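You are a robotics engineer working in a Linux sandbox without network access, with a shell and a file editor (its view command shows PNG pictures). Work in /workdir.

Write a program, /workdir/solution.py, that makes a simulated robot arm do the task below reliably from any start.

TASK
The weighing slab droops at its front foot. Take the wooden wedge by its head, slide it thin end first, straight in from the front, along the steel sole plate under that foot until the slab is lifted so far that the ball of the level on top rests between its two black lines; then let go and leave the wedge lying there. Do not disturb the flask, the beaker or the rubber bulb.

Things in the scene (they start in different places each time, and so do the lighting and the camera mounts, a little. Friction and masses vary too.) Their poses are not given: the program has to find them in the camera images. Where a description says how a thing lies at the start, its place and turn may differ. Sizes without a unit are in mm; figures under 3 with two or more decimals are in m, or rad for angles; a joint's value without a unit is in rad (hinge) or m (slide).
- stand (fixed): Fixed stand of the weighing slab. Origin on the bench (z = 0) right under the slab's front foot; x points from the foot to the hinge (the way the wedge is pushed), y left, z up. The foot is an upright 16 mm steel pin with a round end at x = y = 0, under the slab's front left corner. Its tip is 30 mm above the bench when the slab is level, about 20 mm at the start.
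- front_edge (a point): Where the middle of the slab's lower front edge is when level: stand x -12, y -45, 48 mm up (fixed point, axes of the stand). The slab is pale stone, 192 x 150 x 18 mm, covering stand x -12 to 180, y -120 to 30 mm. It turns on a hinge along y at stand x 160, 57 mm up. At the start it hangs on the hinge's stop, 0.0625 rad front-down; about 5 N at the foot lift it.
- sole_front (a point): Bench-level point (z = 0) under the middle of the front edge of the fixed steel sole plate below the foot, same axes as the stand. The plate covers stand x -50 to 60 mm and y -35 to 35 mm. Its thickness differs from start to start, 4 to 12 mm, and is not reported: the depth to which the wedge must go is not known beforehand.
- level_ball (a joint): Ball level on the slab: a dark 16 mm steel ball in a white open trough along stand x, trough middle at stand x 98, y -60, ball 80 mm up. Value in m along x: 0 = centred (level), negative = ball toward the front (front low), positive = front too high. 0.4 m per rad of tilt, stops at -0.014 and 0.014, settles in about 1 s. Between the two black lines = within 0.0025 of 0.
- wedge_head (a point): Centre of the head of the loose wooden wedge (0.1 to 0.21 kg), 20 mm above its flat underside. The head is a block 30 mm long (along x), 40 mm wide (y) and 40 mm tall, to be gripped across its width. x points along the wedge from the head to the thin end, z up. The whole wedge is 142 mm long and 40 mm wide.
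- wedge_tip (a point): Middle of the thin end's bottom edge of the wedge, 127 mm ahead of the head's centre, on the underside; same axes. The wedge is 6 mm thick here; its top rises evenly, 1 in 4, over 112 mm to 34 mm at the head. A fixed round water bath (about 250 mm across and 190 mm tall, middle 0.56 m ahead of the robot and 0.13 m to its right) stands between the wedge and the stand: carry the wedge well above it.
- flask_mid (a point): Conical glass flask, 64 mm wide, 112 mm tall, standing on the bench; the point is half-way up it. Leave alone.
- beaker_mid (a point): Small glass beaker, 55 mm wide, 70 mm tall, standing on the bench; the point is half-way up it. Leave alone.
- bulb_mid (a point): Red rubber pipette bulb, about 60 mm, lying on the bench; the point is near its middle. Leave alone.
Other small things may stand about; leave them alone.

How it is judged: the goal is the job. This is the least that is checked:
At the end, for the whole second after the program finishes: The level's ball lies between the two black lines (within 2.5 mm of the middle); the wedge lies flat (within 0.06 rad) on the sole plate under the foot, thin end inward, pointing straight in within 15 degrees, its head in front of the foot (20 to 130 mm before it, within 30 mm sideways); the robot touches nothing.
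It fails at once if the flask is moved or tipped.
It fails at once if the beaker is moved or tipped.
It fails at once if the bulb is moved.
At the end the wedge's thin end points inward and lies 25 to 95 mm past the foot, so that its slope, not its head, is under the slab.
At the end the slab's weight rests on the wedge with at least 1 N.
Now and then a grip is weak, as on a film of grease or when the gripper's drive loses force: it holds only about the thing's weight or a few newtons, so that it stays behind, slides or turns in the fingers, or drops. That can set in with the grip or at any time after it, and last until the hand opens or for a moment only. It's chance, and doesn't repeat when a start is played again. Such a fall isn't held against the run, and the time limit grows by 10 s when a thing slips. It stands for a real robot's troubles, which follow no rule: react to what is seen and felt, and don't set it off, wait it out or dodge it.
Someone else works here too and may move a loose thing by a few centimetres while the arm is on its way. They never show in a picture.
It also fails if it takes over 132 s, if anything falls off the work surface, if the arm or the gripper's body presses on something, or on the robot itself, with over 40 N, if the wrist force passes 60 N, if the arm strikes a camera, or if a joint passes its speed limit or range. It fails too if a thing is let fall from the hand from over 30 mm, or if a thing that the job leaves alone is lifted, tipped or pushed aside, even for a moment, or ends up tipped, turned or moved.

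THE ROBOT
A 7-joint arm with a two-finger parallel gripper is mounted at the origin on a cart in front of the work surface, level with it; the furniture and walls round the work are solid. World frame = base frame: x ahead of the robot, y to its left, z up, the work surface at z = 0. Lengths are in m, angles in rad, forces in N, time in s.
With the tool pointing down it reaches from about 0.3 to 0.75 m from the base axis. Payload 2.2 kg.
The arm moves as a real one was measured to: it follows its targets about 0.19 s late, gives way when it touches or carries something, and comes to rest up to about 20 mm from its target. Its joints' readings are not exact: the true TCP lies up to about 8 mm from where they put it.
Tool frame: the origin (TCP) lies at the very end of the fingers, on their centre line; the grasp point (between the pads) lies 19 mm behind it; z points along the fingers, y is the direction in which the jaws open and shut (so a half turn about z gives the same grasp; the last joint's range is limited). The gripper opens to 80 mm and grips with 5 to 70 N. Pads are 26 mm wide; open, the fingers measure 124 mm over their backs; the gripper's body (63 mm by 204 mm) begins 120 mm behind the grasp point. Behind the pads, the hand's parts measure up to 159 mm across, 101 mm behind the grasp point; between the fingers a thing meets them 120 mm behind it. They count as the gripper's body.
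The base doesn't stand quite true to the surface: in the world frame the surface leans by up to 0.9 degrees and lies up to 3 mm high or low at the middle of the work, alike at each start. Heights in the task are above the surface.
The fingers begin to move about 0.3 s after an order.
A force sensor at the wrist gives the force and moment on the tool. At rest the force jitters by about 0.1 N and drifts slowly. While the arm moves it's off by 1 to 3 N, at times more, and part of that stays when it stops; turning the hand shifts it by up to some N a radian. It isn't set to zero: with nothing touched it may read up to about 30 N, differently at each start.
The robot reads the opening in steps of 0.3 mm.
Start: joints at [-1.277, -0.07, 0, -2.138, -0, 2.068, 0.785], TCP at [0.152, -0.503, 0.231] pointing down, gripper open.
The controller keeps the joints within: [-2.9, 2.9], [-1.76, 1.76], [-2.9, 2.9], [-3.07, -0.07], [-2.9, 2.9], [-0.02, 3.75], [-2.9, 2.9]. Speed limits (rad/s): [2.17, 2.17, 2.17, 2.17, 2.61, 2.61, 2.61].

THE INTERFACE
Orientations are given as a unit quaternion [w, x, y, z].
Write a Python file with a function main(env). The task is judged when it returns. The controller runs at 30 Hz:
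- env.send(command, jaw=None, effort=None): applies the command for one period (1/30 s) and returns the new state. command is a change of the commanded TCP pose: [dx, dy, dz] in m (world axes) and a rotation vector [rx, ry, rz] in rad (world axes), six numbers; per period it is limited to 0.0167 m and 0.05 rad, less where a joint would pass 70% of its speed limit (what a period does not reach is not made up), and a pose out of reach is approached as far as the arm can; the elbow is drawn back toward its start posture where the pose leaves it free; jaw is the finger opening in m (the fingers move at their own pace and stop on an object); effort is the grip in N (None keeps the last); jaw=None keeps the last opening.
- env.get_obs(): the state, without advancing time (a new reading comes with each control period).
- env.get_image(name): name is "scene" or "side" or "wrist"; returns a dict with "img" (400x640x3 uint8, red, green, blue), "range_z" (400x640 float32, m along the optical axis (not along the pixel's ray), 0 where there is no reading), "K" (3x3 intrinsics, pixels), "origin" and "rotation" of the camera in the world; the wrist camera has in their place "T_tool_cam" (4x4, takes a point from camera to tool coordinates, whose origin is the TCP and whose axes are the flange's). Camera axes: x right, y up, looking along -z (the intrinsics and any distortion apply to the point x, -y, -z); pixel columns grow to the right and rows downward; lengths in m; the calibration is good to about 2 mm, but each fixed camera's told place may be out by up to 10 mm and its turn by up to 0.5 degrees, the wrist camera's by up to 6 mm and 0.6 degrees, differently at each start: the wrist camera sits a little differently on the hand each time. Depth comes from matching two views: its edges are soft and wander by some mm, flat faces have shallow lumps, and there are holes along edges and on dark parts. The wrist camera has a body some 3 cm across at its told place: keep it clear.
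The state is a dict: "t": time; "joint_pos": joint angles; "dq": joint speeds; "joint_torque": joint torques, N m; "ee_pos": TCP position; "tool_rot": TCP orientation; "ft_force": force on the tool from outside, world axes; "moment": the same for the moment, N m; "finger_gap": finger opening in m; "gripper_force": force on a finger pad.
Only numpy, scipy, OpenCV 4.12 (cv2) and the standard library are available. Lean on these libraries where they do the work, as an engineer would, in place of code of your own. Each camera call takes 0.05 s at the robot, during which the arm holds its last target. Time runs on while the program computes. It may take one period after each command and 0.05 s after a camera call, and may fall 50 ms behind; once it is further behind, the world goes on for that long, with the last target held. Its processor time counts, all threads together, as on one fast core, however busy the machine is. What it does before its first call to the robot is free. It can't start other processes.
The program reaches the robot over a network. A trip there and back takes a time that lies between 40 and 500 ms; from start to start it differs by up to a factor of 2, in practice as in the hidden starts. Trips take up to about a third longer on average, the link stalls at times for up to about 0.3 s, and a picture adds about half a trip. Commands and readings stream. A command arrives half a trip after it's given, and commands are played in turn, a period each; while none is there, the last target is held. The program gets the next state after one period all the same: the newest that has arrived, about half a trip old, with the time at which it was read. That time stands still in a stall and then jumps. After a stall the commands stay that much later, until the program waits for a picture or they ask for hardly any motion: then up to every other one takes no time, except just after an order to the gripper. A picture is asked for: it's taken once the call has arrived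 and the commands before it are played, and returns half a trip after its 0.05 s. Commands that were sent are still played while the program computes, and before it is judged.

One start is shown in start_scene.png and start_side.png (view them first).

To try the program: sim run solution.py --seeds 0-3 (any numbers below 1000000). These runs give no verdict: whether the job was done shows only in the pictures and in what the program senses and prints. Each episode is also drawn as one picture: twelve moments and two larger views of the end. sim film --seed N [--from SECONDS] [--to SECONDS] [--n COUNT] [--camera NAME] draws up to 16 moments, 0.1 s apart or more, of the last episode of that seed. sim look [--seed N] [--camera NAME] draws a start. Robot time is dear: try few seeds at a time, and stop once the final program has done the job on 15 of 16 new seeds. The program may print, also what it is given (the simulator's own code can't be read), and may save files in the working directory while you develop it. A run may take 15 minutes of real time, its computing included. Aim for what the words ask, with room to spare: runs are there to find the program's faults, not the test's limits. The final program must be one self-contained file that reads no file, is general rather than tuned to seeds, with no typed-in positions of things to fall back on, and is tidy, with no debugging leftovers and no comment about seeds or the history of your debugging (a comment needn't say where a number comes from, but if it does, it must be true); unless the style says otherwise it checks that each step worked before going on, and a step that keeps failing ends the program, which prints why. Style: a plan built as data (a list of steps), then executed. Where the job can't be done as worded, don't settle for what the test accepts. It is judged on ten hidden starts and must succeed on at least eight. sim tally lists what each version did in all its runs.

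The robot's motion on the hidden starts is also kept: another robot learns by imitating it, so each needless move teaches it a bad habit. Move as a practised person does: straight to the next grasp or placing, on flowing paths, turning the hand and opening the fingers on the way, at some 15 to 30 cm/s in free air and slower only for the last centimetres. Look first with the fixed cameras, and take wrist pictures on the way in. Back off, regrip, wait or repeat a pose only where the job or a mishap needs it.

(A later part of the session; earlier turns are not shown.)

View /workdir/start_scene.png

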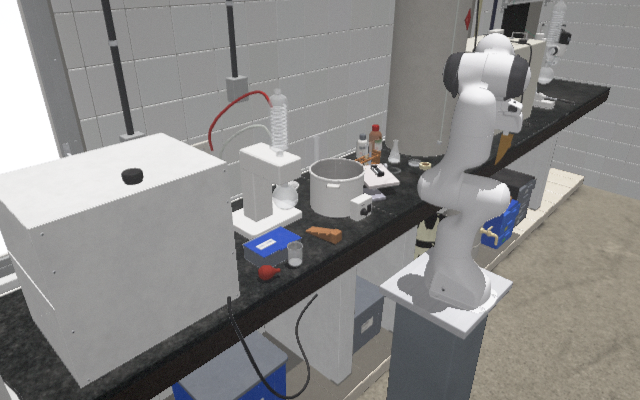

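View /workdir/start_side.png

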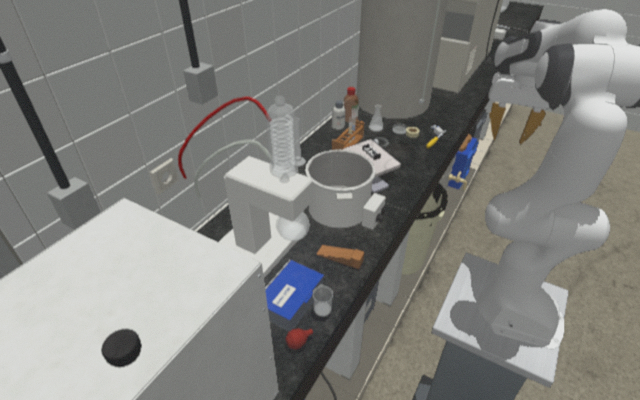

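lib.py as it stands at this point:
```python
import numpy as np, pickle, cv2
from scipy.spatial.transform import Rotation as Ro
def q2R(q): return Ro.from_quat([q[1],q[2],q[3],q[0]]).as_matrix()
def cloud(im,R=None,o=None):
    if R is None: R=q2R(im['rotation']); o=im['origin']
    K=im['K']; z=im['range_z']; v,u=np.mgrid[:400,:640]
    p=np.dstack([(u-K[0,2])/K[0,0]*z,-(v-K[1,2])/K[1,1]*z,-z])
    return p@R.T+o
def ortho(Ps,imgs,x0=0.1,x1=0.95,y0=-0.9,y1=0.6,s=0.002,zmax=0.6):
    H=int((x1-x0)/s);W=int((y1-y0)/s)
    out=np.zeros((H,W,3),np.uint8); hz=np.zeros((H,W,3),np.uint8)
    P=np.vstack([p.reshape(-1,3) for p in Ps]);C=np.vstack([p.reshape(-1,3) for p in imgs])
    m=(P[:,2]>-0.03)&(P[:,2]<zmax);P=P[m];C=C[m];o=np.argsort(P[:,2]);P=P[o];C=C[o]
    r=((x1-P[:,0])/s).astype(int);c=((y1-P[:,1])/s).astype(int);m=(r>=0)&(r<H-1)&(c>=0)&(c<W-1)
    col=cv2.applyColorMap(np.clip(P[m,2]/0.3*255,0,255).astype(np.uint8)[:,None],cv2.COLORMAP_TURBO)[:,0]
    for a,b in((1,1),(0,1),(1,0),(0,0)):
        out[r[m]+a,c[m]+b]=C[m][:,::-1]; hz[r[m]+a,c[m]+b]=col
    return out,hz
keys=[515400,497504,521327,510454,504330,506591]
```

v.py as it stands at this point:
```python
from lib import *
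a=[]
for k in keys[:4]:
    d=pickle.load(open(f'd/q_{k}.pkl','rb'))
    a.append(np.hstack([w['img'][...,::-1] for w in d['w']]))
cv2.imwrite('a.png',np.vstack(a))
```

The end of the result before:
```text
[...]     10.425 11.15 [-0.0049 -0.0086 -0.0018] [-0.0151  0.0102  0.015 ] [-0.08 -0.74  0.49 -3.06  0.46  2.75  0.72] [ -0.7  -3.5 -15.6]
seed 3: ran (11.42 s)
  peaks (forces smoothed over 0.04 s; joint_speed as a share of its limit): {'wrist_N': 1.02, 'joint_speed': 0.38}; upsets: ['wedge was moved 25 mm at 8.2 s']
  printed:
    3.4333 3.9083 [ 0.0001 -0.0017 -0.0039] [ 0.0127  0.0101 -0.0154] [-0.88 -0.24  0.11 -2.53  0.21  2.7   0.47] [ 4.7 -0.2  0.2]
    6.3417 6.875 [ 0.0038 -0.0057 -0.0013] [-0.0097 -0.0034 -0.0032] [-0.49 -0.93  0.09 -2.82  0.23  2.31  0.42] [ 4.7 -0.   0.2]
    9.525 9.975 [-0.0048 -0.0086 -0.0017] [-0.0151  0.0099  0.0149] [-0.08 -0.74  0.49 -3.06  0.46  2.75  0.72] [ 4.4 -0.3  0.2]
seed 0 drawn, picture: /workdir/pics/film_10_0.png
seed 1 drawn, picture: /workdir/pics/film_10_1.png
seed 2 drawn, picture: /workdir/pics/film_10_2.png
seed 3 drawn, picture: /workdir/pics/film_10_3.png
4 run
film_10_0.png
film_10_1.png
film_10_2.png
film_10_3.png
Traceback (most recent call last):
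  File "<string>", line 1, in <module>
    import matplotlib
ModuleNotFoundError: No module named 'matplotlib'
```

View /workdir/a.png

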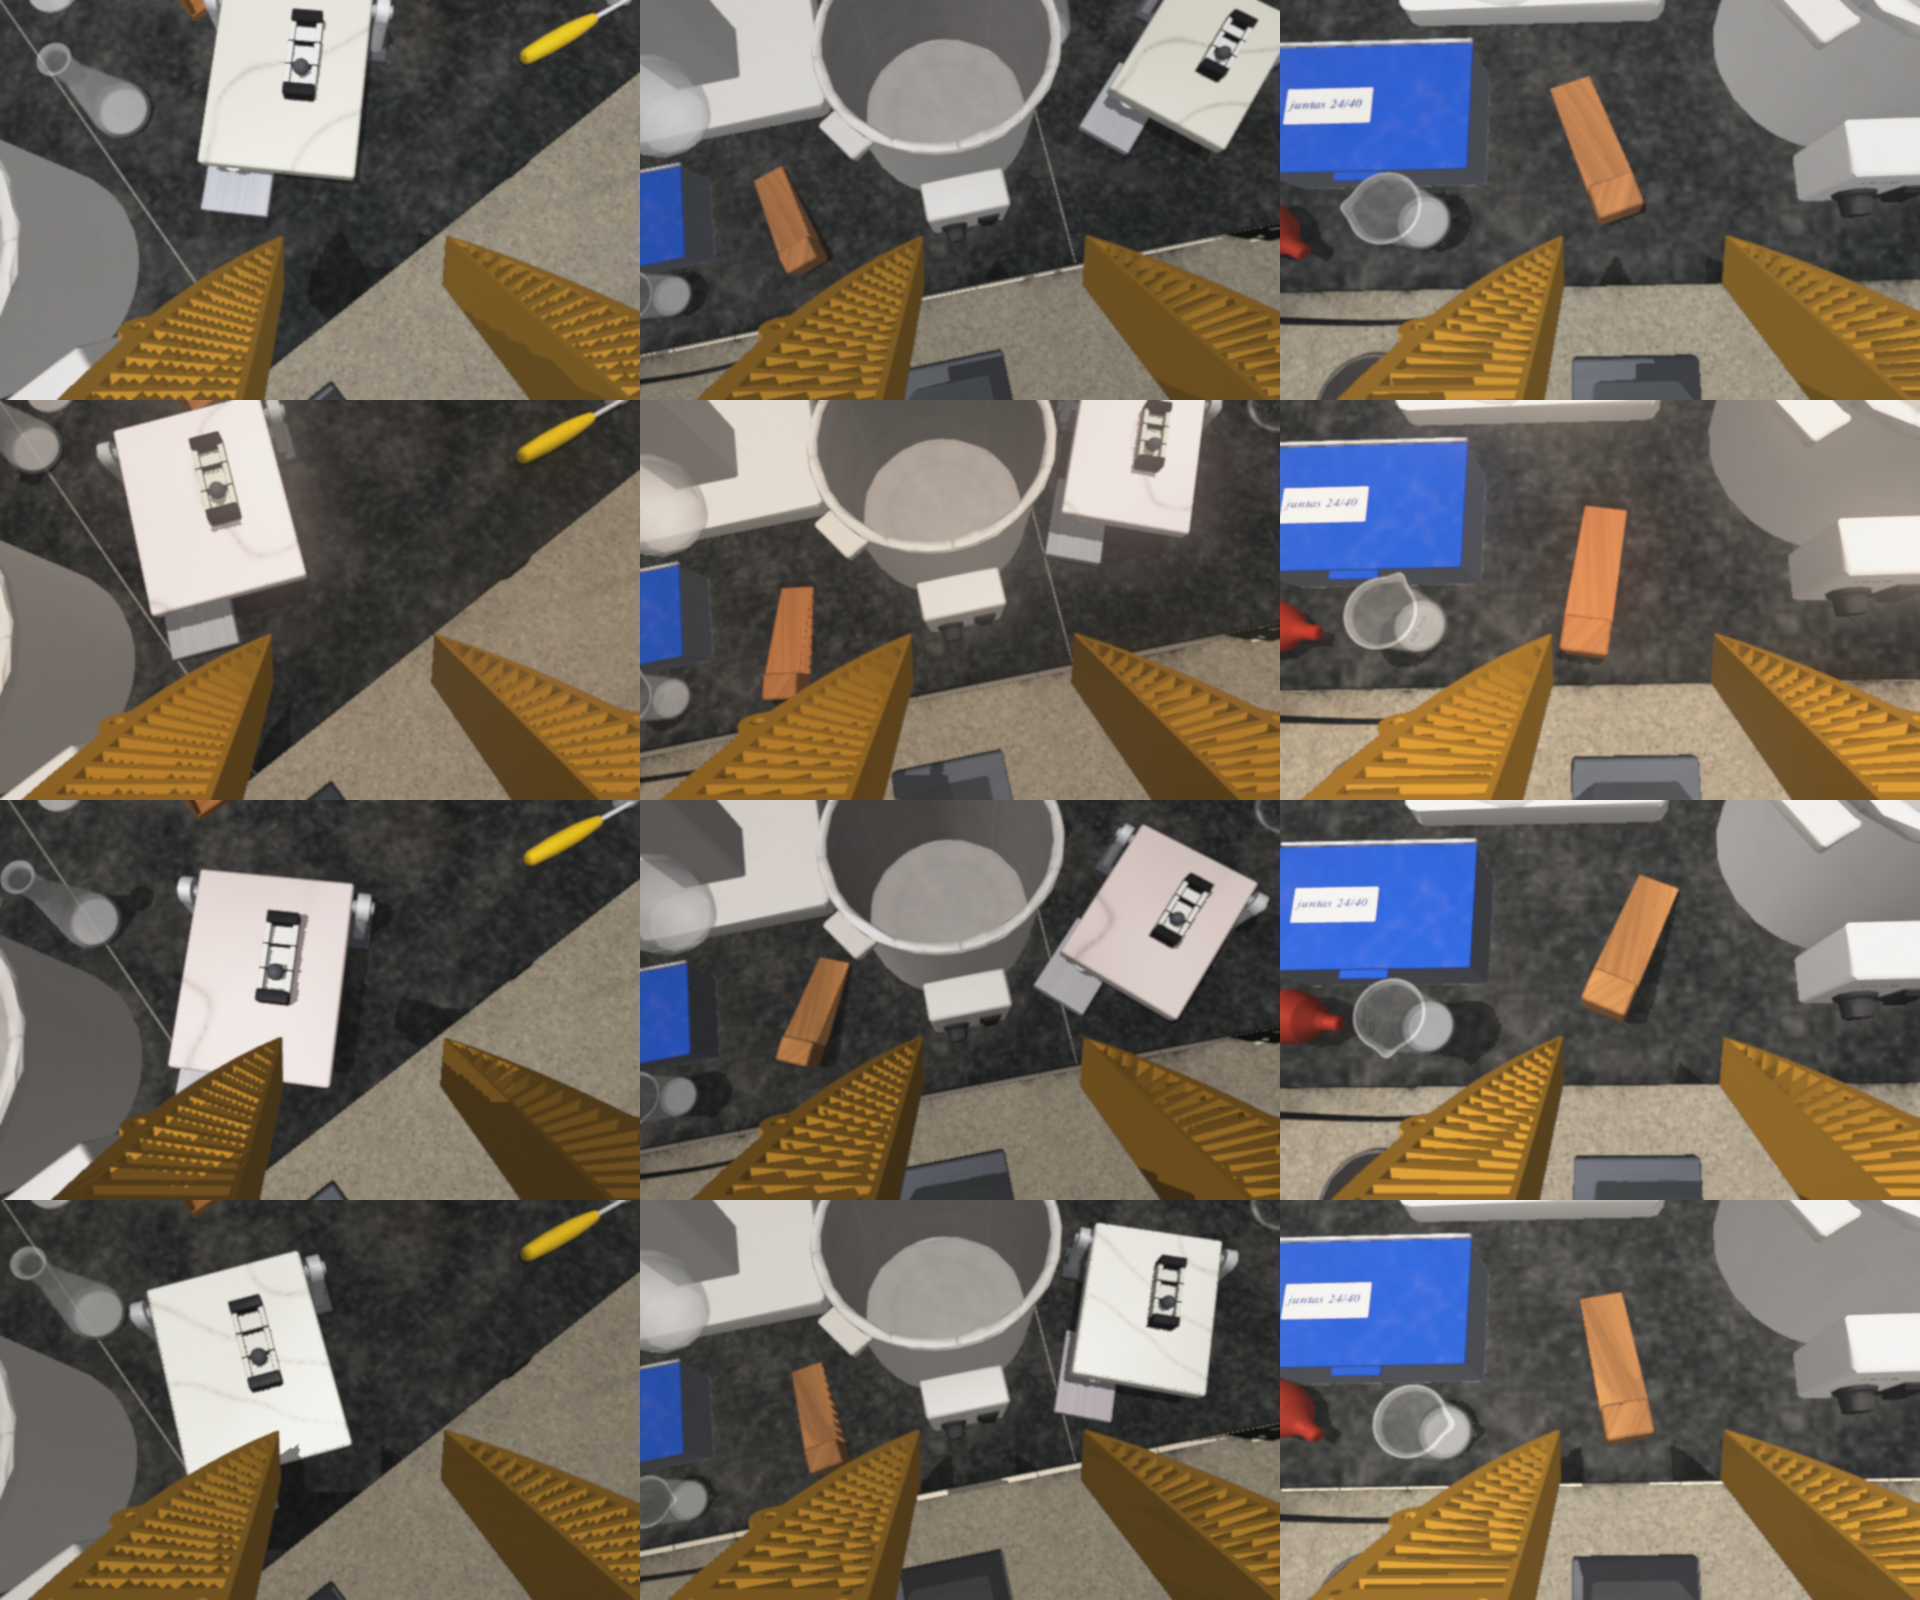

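```bash
cd /workdir; cat >> lib.py <<'E'
def wpose(w):
    o=w['obs'];R=q2R(o['tool_rot']);T=w['T_tool_cam'];return R@T[:3,:3],o['ee_pos']+R@T[:3,3]
E
cat > v.py <<'E'
from lib import *
a=[]
for k in keys[:4]:
    d=pickle.load(open(f'd/q_{k}.pkl','rb'))
    Ps=[cloud(w,*wpose(w))*(w['range_z']>0.22)[...,None] for w in d['w']]
    o,h=ortho(Ps,[w['img'] for w in d['w']],0.3,0.75,-0.65,0.3,0.001)
    for im in(o,h):
        im[::50]=np.maximum(im[::50],90);im[:,::50]=np.maximum(im[:,::50],90)
    a.append(np.hstack([o,h]))
    P=Ps[1].reshape(-1,3); m=(P[:,2]>0.15)&(np.hypot(P[:,0]-.56,P[:,1]+.13)<.14); print('rim',np.percentile(P[m,2],[50,90,97]),np.percentile(np.hypot(P[m,0]-.56,P[m,1]+.13),[5,50,95]),np.percentile(P[m,:2],[.5,99.5],axis=0).round(3).tolist())
    m=(P[:,2]>0.08)&(P[:,2]<0.13)&(P[:,0]<.455)&(P[:,0]>.3)&(abs(P[:,1]+.13)<.1);print('box',np.percentile(P[m],[1,50,99],axis=0).round(3).tolist())
cv2.imwrite('a.png',np.vstack(a))
d=pickle.load(open(f'd/q_{keys[1]}.pkl','rb'))
w=d['w'][0];P=cloud(w,*wpose(w));w2=d['w'][2];P2=cloud(w2,*wpose(w2))
f=lambda P,w:cv2.applyColorMap(np.clip((P[...,2]+.01)/0.09*255,0,255).astype(np.uint8),cv2.COLORMAP_TURBO)*(w['range_z']>0)[...,None].astype(np.uint8)
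z=cv2.resize(w['img'][20:140,155:283,::-1],(640,600),interpolation=cv2.INTER_CUBIC)
d=pickle.load(open(f'd/q_{keys[2]}.pkl','rb'))
z2=cv2.resize(d['w'][0]['img'][100:220,215:343,::-1],(640,600),interpolation=cv2.INTER_CUBIC)
cv2.imwrite('b.png',np.vstack([np.hstack([f(P,w),f(P2,w2)]),np.hstack([z,z2])]))
for p,q,o in d['log'][:160:4]: print(round(o['t'],2),p.round(4),o['ee_pos'].round(4),o['ft_force'].round(1))
E
python3 v.py
```

View /workdir/a.png

View /workdir/b.png

View /workdir/pics/film_10_3.png

```text
rim [0.17547464 0.18513458 0.18675621] [0.08139721 0.10141361 0.12247615] [[0.474, -0.242], [0.654, -0.012]]
box [[0.432, -0.176, 0.081], [0.443, -0.131, 0.098], [0.455, -0.091, 0.101]]
rim [0.17677108 0.18675404 0.18838866] [0.07975324 0.10139259 0.12485806] [[0.475, -0.236], [0.655, -0.01]]
box [[0.433, -0.173, 0.081], [0.443, -0.128, 0.1], [0.455, -0.086, 0.103]]
rim [0.17415654 0.18391416 0.18549445] [0.08186188 0.10103762 0.11966721] [[0.474, -0.244], [0.656, -0.017]]
box [[0.433, -0.178, 0.081], [0.443, -0.136, 0.097], [0.455, -0.093, 0.1]]
rim [0.17693047 0.1869304  0.18836126] [0.07809976 0.10023914 0.12398938] [[0.477, -0.243], [0.656, -0.013]]
box [[0.436, -0.174, 0.081], [0.444, -0.131, 0.1], [0.455, -0.091, 0.103]]
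1.23 [ 0.1518 -0.5018  0.2289] [ 0.1518 -0.5018  0.2289] [ -0.5  -4.  -15.8]
1.36 [ 0.1535 -0.5009  0.2289] [ 0.1518 -0.5018  0.2289] [ -0.5  -4.2 -15.8]
1.5 [ 0.1606 -0.4974  0.2286] [ 0.1518 -0.5018  0.2289] [ -0.3  -4.1 -15.9]
1.63 [ 0.1751 -0.4903  0.2281] [ 0.1518 -0.5018  0.2289] [ -0.4  -4.1 -15.7]
1.69 [ 0.1973 -0.4795  0.2273] [ 0.1518 -0.5018  0.2289] [ -0.4  -4.  -15.7]
1.91 [ 0.2259 -0.4654  0.2263] [ 0.1518 -0.5018  0.2289] [ -0.5  -4.  -15.8]
2.04 [ 0.2587 -0.4493  0.2251] [ 0.1524 -0.5014  0.2286] [ -0.6  -4.2 -15.6]
2.18 [ 0.2931 -0.4325  0.2238] [ 0.1576 -0.501   0.2269] [ -0.8  -3.4 -15.6]
2.29 [ 0.3259 -0.4163  0.2227] [ 0.1679 -0.4994  0.2244] [ -0.4  -4.6 -16.5]
2.39 [ 0.3545 -0.4023  0.2216] [ 0.1839 -0.4947  0.2224] [ -2.1  -4.4 -15.9]
2.55 [ 0.3767 -0.3914  0.2208] [ 0.2183 -0.4809  0.221 ] [ -1.8  -4.9 -14.9]
2.7 [ 0.3912 -0.3843  0.2203] [ 0.257  -0.4624  0.2208] [ -1.2  -4.6 -16.1]
2.81 [ 0.3983 -0.3808  0.2201] [ 0.2857 -0.4472  0.2203] [ -1.7  -4.1 -17.3]
2.92 [ 0.4  -0.38  0.22] [ 0.3133 -0.4319  0.2195] [ -1.   -2.7 -15.7]
3.08 [ 0.4  -0.38  0.22] [ 0.3503 -0.4106  0.2177] [  0.1  -3.1 -15.9]
3.24 [ 0.4  -0.38  0.22] [ 0.3764 -0.3955  0.216 ] [  0.2  -4.4 -16.3]
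3.38 [ 0.4  -0.38  0.22] [ 0.3902 -0.3873  0.2155] [ -0.5  -3.7 -15. ]
3.51 [ 0.4  -0.38  0.22] [ 0.3974 -0.3828  0.2155] [  0.2  -3.3 -15.2]
3.64 [ 0.4  -0.38  0.22] [ 0.3999 -0.3813  0.2156] [ -0.3  -3.8 -15.4]
3.77 [ 0.4  -0.38  0.22] [ 0.4002 -0.3814  0.2158] [ -0.7  -3.6 -15.5]
4.63 [ 0.4    -0.3798  0.2201] [ 0.4008 -0.381   0.2163] [ -0.3  -3.6 -15.4]
4.78 [ 0.3995 -0.376   0.2213] [ 0.4009 -0.3809  0.2163] [  0.   -3.6 -15.4]
4.93 [ 0.3981 -0.3639  0.2252] [ 0.4009 -0.3809  0.2163] [ -0.1  -3.7 -15.3]
5.07 [ 0.3954 -0.3419  0.2322] [ 0.4009 -0.3809  0.2163] [ -0.4  -3.7 -15.4]
5.17 [ 0.3917 -0.3112  0.242 ] [ 0.4009 -0.3809  0.2163] [ -0.3  -3.5 -15.4]
5.33 [ 0.3873 -0.2744  0.2538] [ 0.401  -0.3807  0.2162] [ -0.2  -3.7 -15.3]
5.47 [ 0.3827 -0.2356  0.2662] [ 0.4018 -0.3787  0.216 ] [ -0.6  -4.3 -15.8]
5.6 [ 0.3783 -0.1988  0.278 ] [ 0.403  -0.3714  0.2177] [ -0.6  -3.7 -15.7]
5.73 [ 0.3746 -0.1681  0.2878] [ 0.4042 -0.3555  0.2232] [  0.3  -5.5 -15.9]
5.86 [ 0.3719 -0.1461  0.2948] [ 0.4033 -0.3301  0.2317] [ -0.9  -6.3 -15.9]
6.0 [ 0.3705 -0.134   0.2987] [ 0.4002 -0.2926  0.2456] [ -0.6  -4.7 -16.2]
6.1 [ 0.37   -0.1302  0.2999] [ 0.3967 -0.2632  0.2568] [ -1.2  -3.6 -16.1]
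6.17 [ 0.37 -0.13  0.3 ] [ 0.3937 -0.2409  0.2651] [ -0.3  -2.7 -15.1]
6.39 [ 0.37 -0.13  0.3 ] [ 0.3844 -0.1833  0.2856] [ -1.   -2.6 -17. ]
6.52 [ 0.37 -0.13  0.3 ] [ 0.3796 -0.1599  0.2935] [ -0.2  -3.4 -15.3]
6.67 [ 0.37 -0.13  0.3 ] [ 0.3756 -0.1437  0.2987] [ -1.4  -3.5 -16.1]
6.81 [ 0.37 -0.13  0.3 ] [ 0.3741 -0.138   0.3001] [  0.1  -3.2 -15.2]
6.94 [ 0.37 -0.13  0.3 ] [ 0.3737 -0.1369  0.2993] [ -0.5  -3.3 -15.5]
7.84 [ 0.37 -0.13  0.3 ] [ 0.3747 -0.1329  0.2989] [ -1.   -3.7 -16. ]
7.96 [ 0.3701 -0.1286  0.299 ] [ 0.3747 -0.1329  0.2989] [ -0.6  -3.6 -15.7]
```

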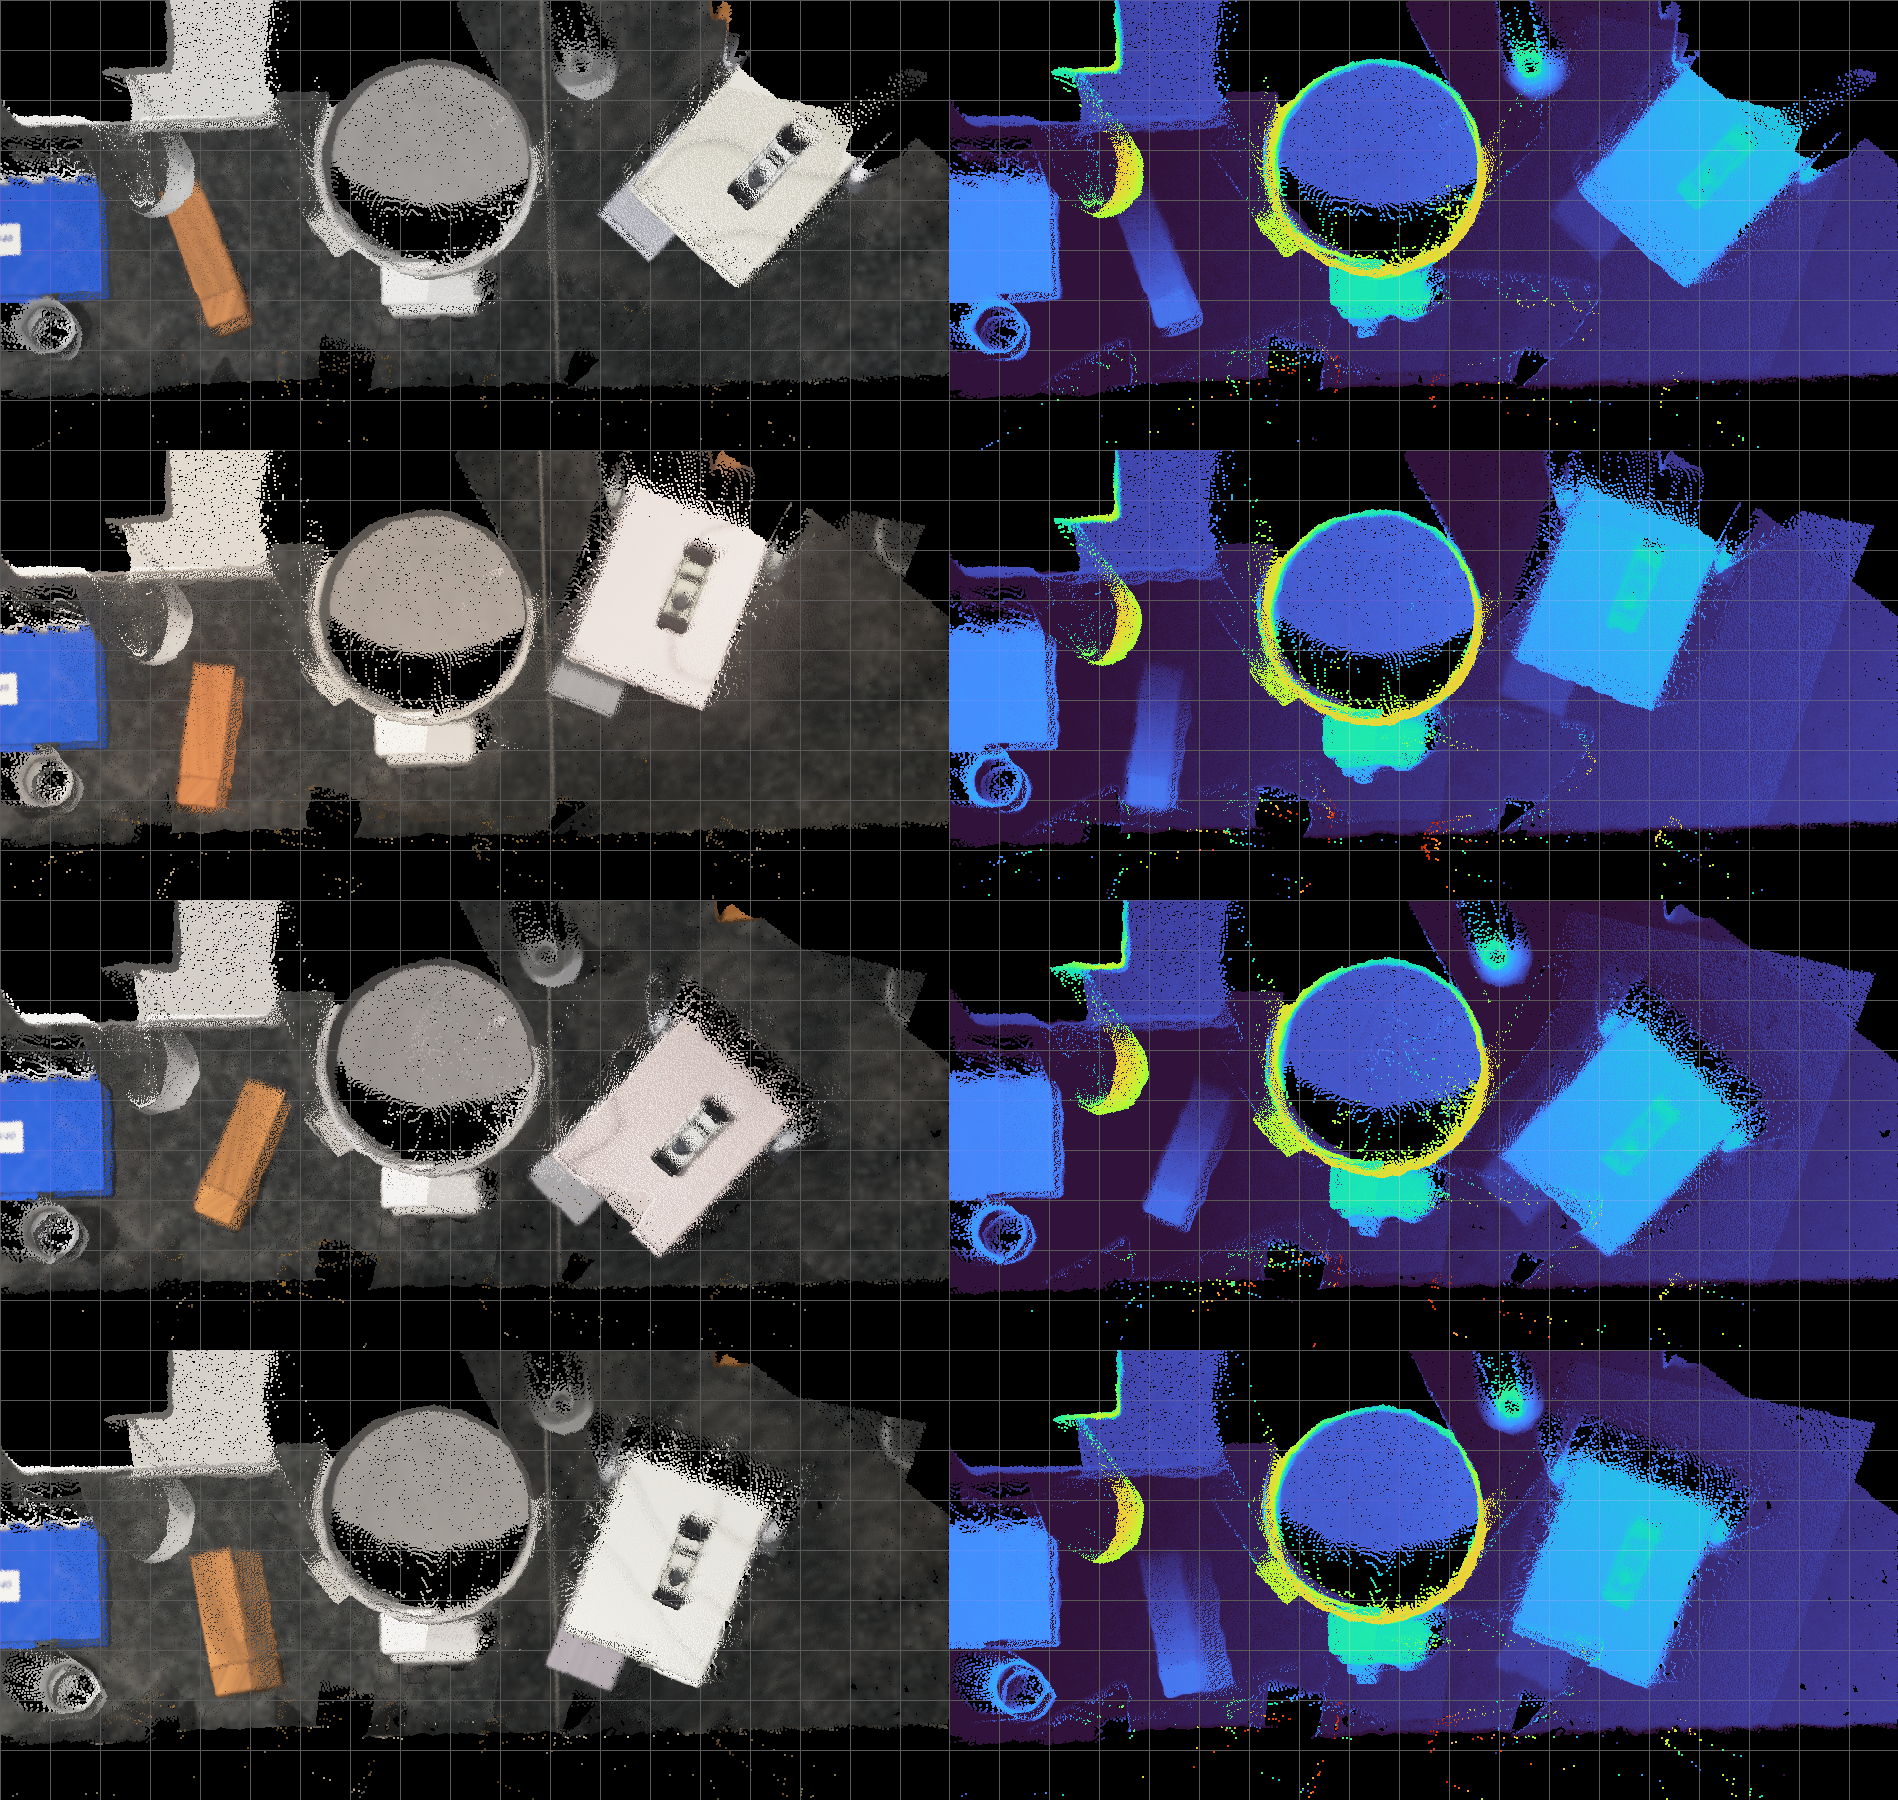

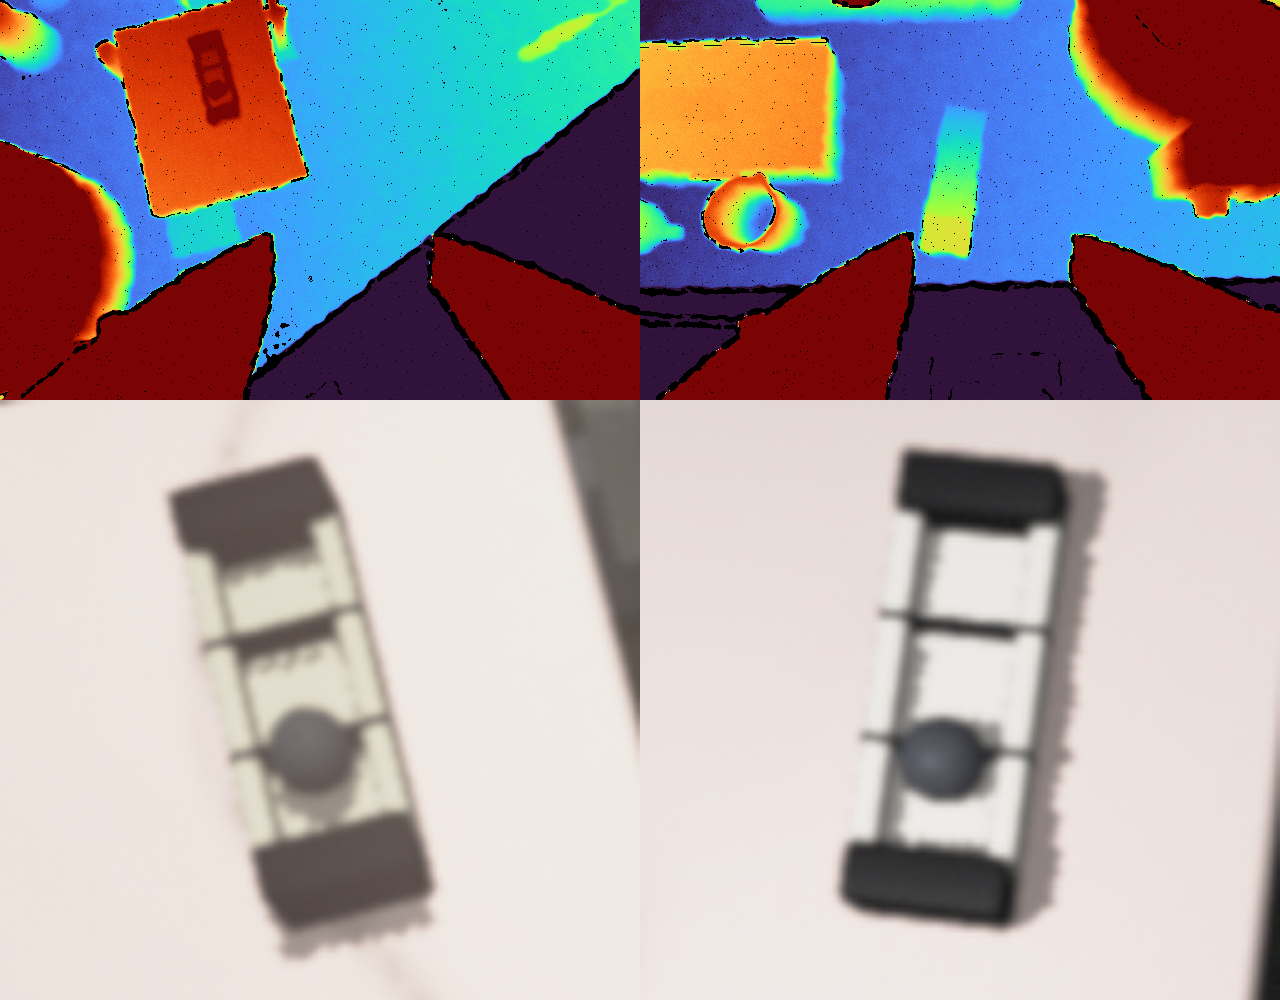

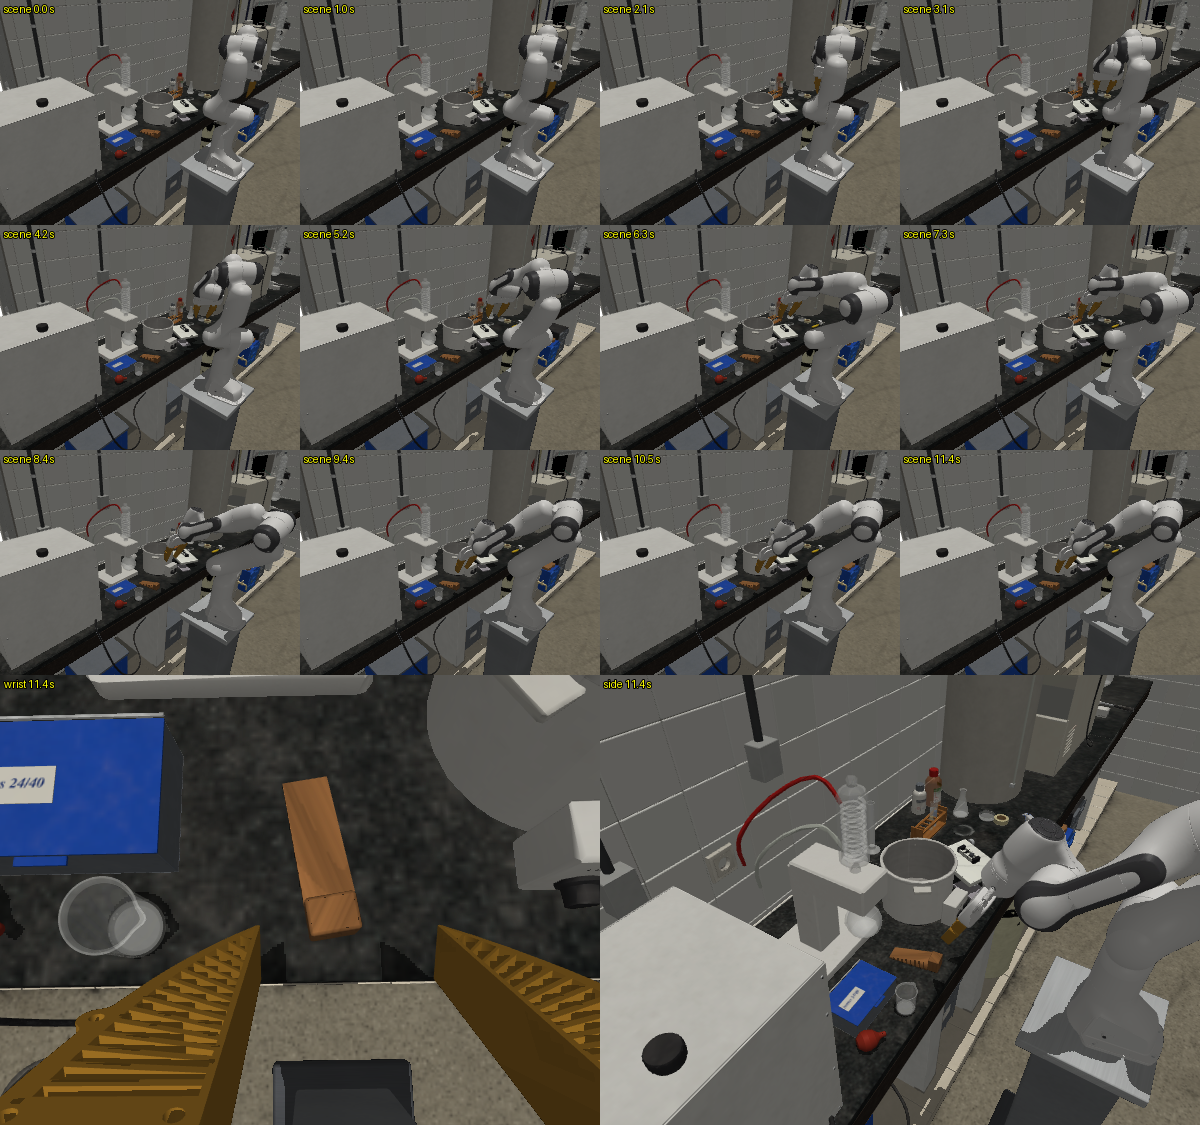

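```bash
cd /workdir; cat >> lib.py <<'E'
DH=[(0,.333,0),(0,0,-np.pi/2),(0,.316,np.pi/2),(.0825,0,np.pi/2),(-.0825,.384,-np.pi/2),(0,0,np.pi/2),(.088,.107,np.pi/2)]
def fk(q,L=0.21,all=False):
    T=np.eye(4);Ts=[]
    for (a,d,al),t in zip(DH,q):
        c,s,ca,sa=np.cos(t),np.sin(t),np.cos(al),np.sin(al)
        T=T@np.array([[c,-s,0,a],[s*ca,c*ca,-sa,-d*sa],[s*sa,c*sa,ca,d*ca],[0,0,0,1]]);Ts.append(T)
    E=np.eye(4);E[:3,:3]=Ro.from_euler('z',-np.pi/4).as_matrix();E[2,3]=L
    return (T@E,Ts) if all else T@E
E
cat > v.py <<'E'
from lib import *
np.set_printoptions(precision=4,suppress=True,linewidth=150)
def fit(P,quad=False):
    A=np.c_[P[:,0]-.5,P[:,1]+.13,np.ones(len(P))]
    if quad:
        c=P[:,:2]-P[:,:2].mean(0);A=np.c_[A,c**2,c.prod(1)]
    m=np.ones(len(P),bool)
    for t in(.02,.01,.006,.004,.003,.003,.003):
        c=np.linalg.lstsq(A[m],P[m,2],rcond=None)[0];r=P[:,2]-A@c;m=abs(r)<t
    return c,round(r[m].std(),5)
rows=[]
for k in keys[:4]:
    d=pickle.load(open(f'd/q_{k}.pkl','rb'));row=[]
    for n,w in [('scene',d['scene']),('side',d['side'])]+[('w',w) for w in d['w']]:
        P=cloud(w,*wpose(w)) if n=='w' else cloud(w)
        m=(abs(P[...,2])<.04)&(P[...,0]>.39)&(P[...,0]<.8)&(abs(P[...,1]+.2)<.6)&(w['img'].max(2)<100)&(w['range_z']>0)
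        c,s=fit(P[m]);print(k,n,c,s,fit(P[m],1))
        if n=='w':
            r=P[...,2]-(c[0]*(P[...,0]-.5)+c[1]*(P[...,1]+.13)+c[2]);row.append(cv2.applyColorMap(np.clip((r+.004)/0.016*255,0,255).astype(np.uint8),cv2.COLORMAP_TURBO))
    rows.append(np.hstack(row))
cv2.imwrite('a.png',np.vstack(rows[:3]))
o=d['w'][0]['obs'];T=fk(o['joint_pos'],0);print(T[:3,:3].T@(o['ee_pos']-T[:3,3]),T[:3,:3].T@q2R(o['tool_rot']))
E
python3 v.py
```

View /workdir/a.png

```text
515400 scene [-0.0055 -0.0076 -0.0032] 0.00169 (array([-0.0026, -0.0032, -0.0041, -0.0694,  0.0206,  0.0378]), np.float64(0.00171))
515400 side [-0.0117 -0.0092 -0.0146] 0.00168 (array([-0.0152, -0.0077, -0.016 ,  0.0605,  0.0071,  0.0053]), np.float64(0.00168))
515400 w [-0.0147 -0.0255  0.0008] 0.00087 (array([-0.0147, -0.0256,  0.0008,  0.0036,  0.0008, -0.0044]), np.float64(0.00087))
515400 w [-0.0136 -0.0304  0.0034] 0.00102 (array([-0.0138, -0.0304,  0.0033,  0.0024,  0.0015, -0.0007]), np.float64(0.00102))
515400 w [-0.0071 -0.0278  0.0072] 0.00082 (array([-0.0069, -0.0279,  0.0072, -0.0012,  0.002 , -0.0028]), np.float64(0.00082))
497504 scene [-0.013  -0.0124 -0.0013] 0.00168 (array([-0.0094, -0.0093, -0.0022, -0.0656,  0.0215,  0.0532]), np.float64(0.00168))
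497504 side [-0.0075 -0.017  -0.0015] 0.00169 (array([-0.0102, -0.017 , -0.0014,  0.0244, -0.0023, -0.0129]), np.float64(0.00169))
497504 w [-0.019  -0.0298  0.0017] 0.00086 (array([-0.0189, -0.0298,  0.0016, -0.0002,  0.002 , -0.0028]), np.float64(0.00086))
497504 w [-0.0151 -0.0366  0.0058] 0.001 (array([-0.0154, -0.0365,  0.0058,  0.0064, -0.0003, -0.002 ]), np.float64(0.001))
497504 w [-0.0076 -0.0335  0.0101] 0.00082 (array([-0.0075, -0.0336,  0.0101,  0.0031,  0.0015, -0.0026]), np.float64(0.00082))
521327 scene [ 0.0083 -0.007  -0.0117] 0.00172 (array([ 0.0123, -0.0077, -0.0113, -0.1113,  0.0141,  0.0281]), np.float64(0.00168))
521327 side [ 0.0119 -0.009  -0.0093] 0.00166 (array([ 0.0147, -0.0091, -0.009 , -0.0498,  0.0014, -0.0001]), np.float64(0.00165))
521327 w [-0.019  -0.0334 -0.0034] 0.00086 (array([-0.0189, -0.0335, -0.0035,  0.0036,  0.0022, -0.0029]), np.float64(0.00086))
521327 w [-0.0136 -0.0391  0.0017] 0.00102 (array([-0.0137, -0.0391,  0.0017, -0.0017, -0.0003, -0.0015]), np.float64(0.00102))
521327 w [-0.005  -0.0365  0.0072] 0.00082 (array([-0.005 , -0.0366,  0.0072,  0.0031,  0.0015, -0.0026]), np.float64(0.00082))
510454 scene [ 0.0008 -0.0142  0.0121] 0.0017 (array([ 0.0002, -0.0148,  0.0115,  0.0605,  0.0034,  0.0336]), np.float64(0.0017))
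510454 side [-0.0005 -0.0242  0.0186] 0.00166 (array([ 0.0044, -0.0231,  0.0182, -0.0235,  0.0061,  0.0232]), np.float64(0.00165))
510454 w [-0.0174 -0.027   0.0017] 0.00086 (array([-0.0174, -0.0269,  0.0017, -0.0011,  0.0013,  0.0009]), np.float64(0.00086))
510454 w [-0.0142 -0.0328  0.0046] 0.00102 (array([-0.0142, -0.0328,  0.0046, -0.0026,  0.0001, -0.001 ]), np.float64(0.00102))
510454 w [-0.0078 -0.0303  0.0092] 0.00081 (array([-0.0078, -0.0304,  0.0092,  0.0012,  0.0005, -0.0018]), np.float64(0.00081))
[ 0.     -0.      0.2053] [[ 1.     -0.0004  0.    ]
 [ 0.0004  1.     -0.    ]
 [-0.      0.      1.    ]]
```

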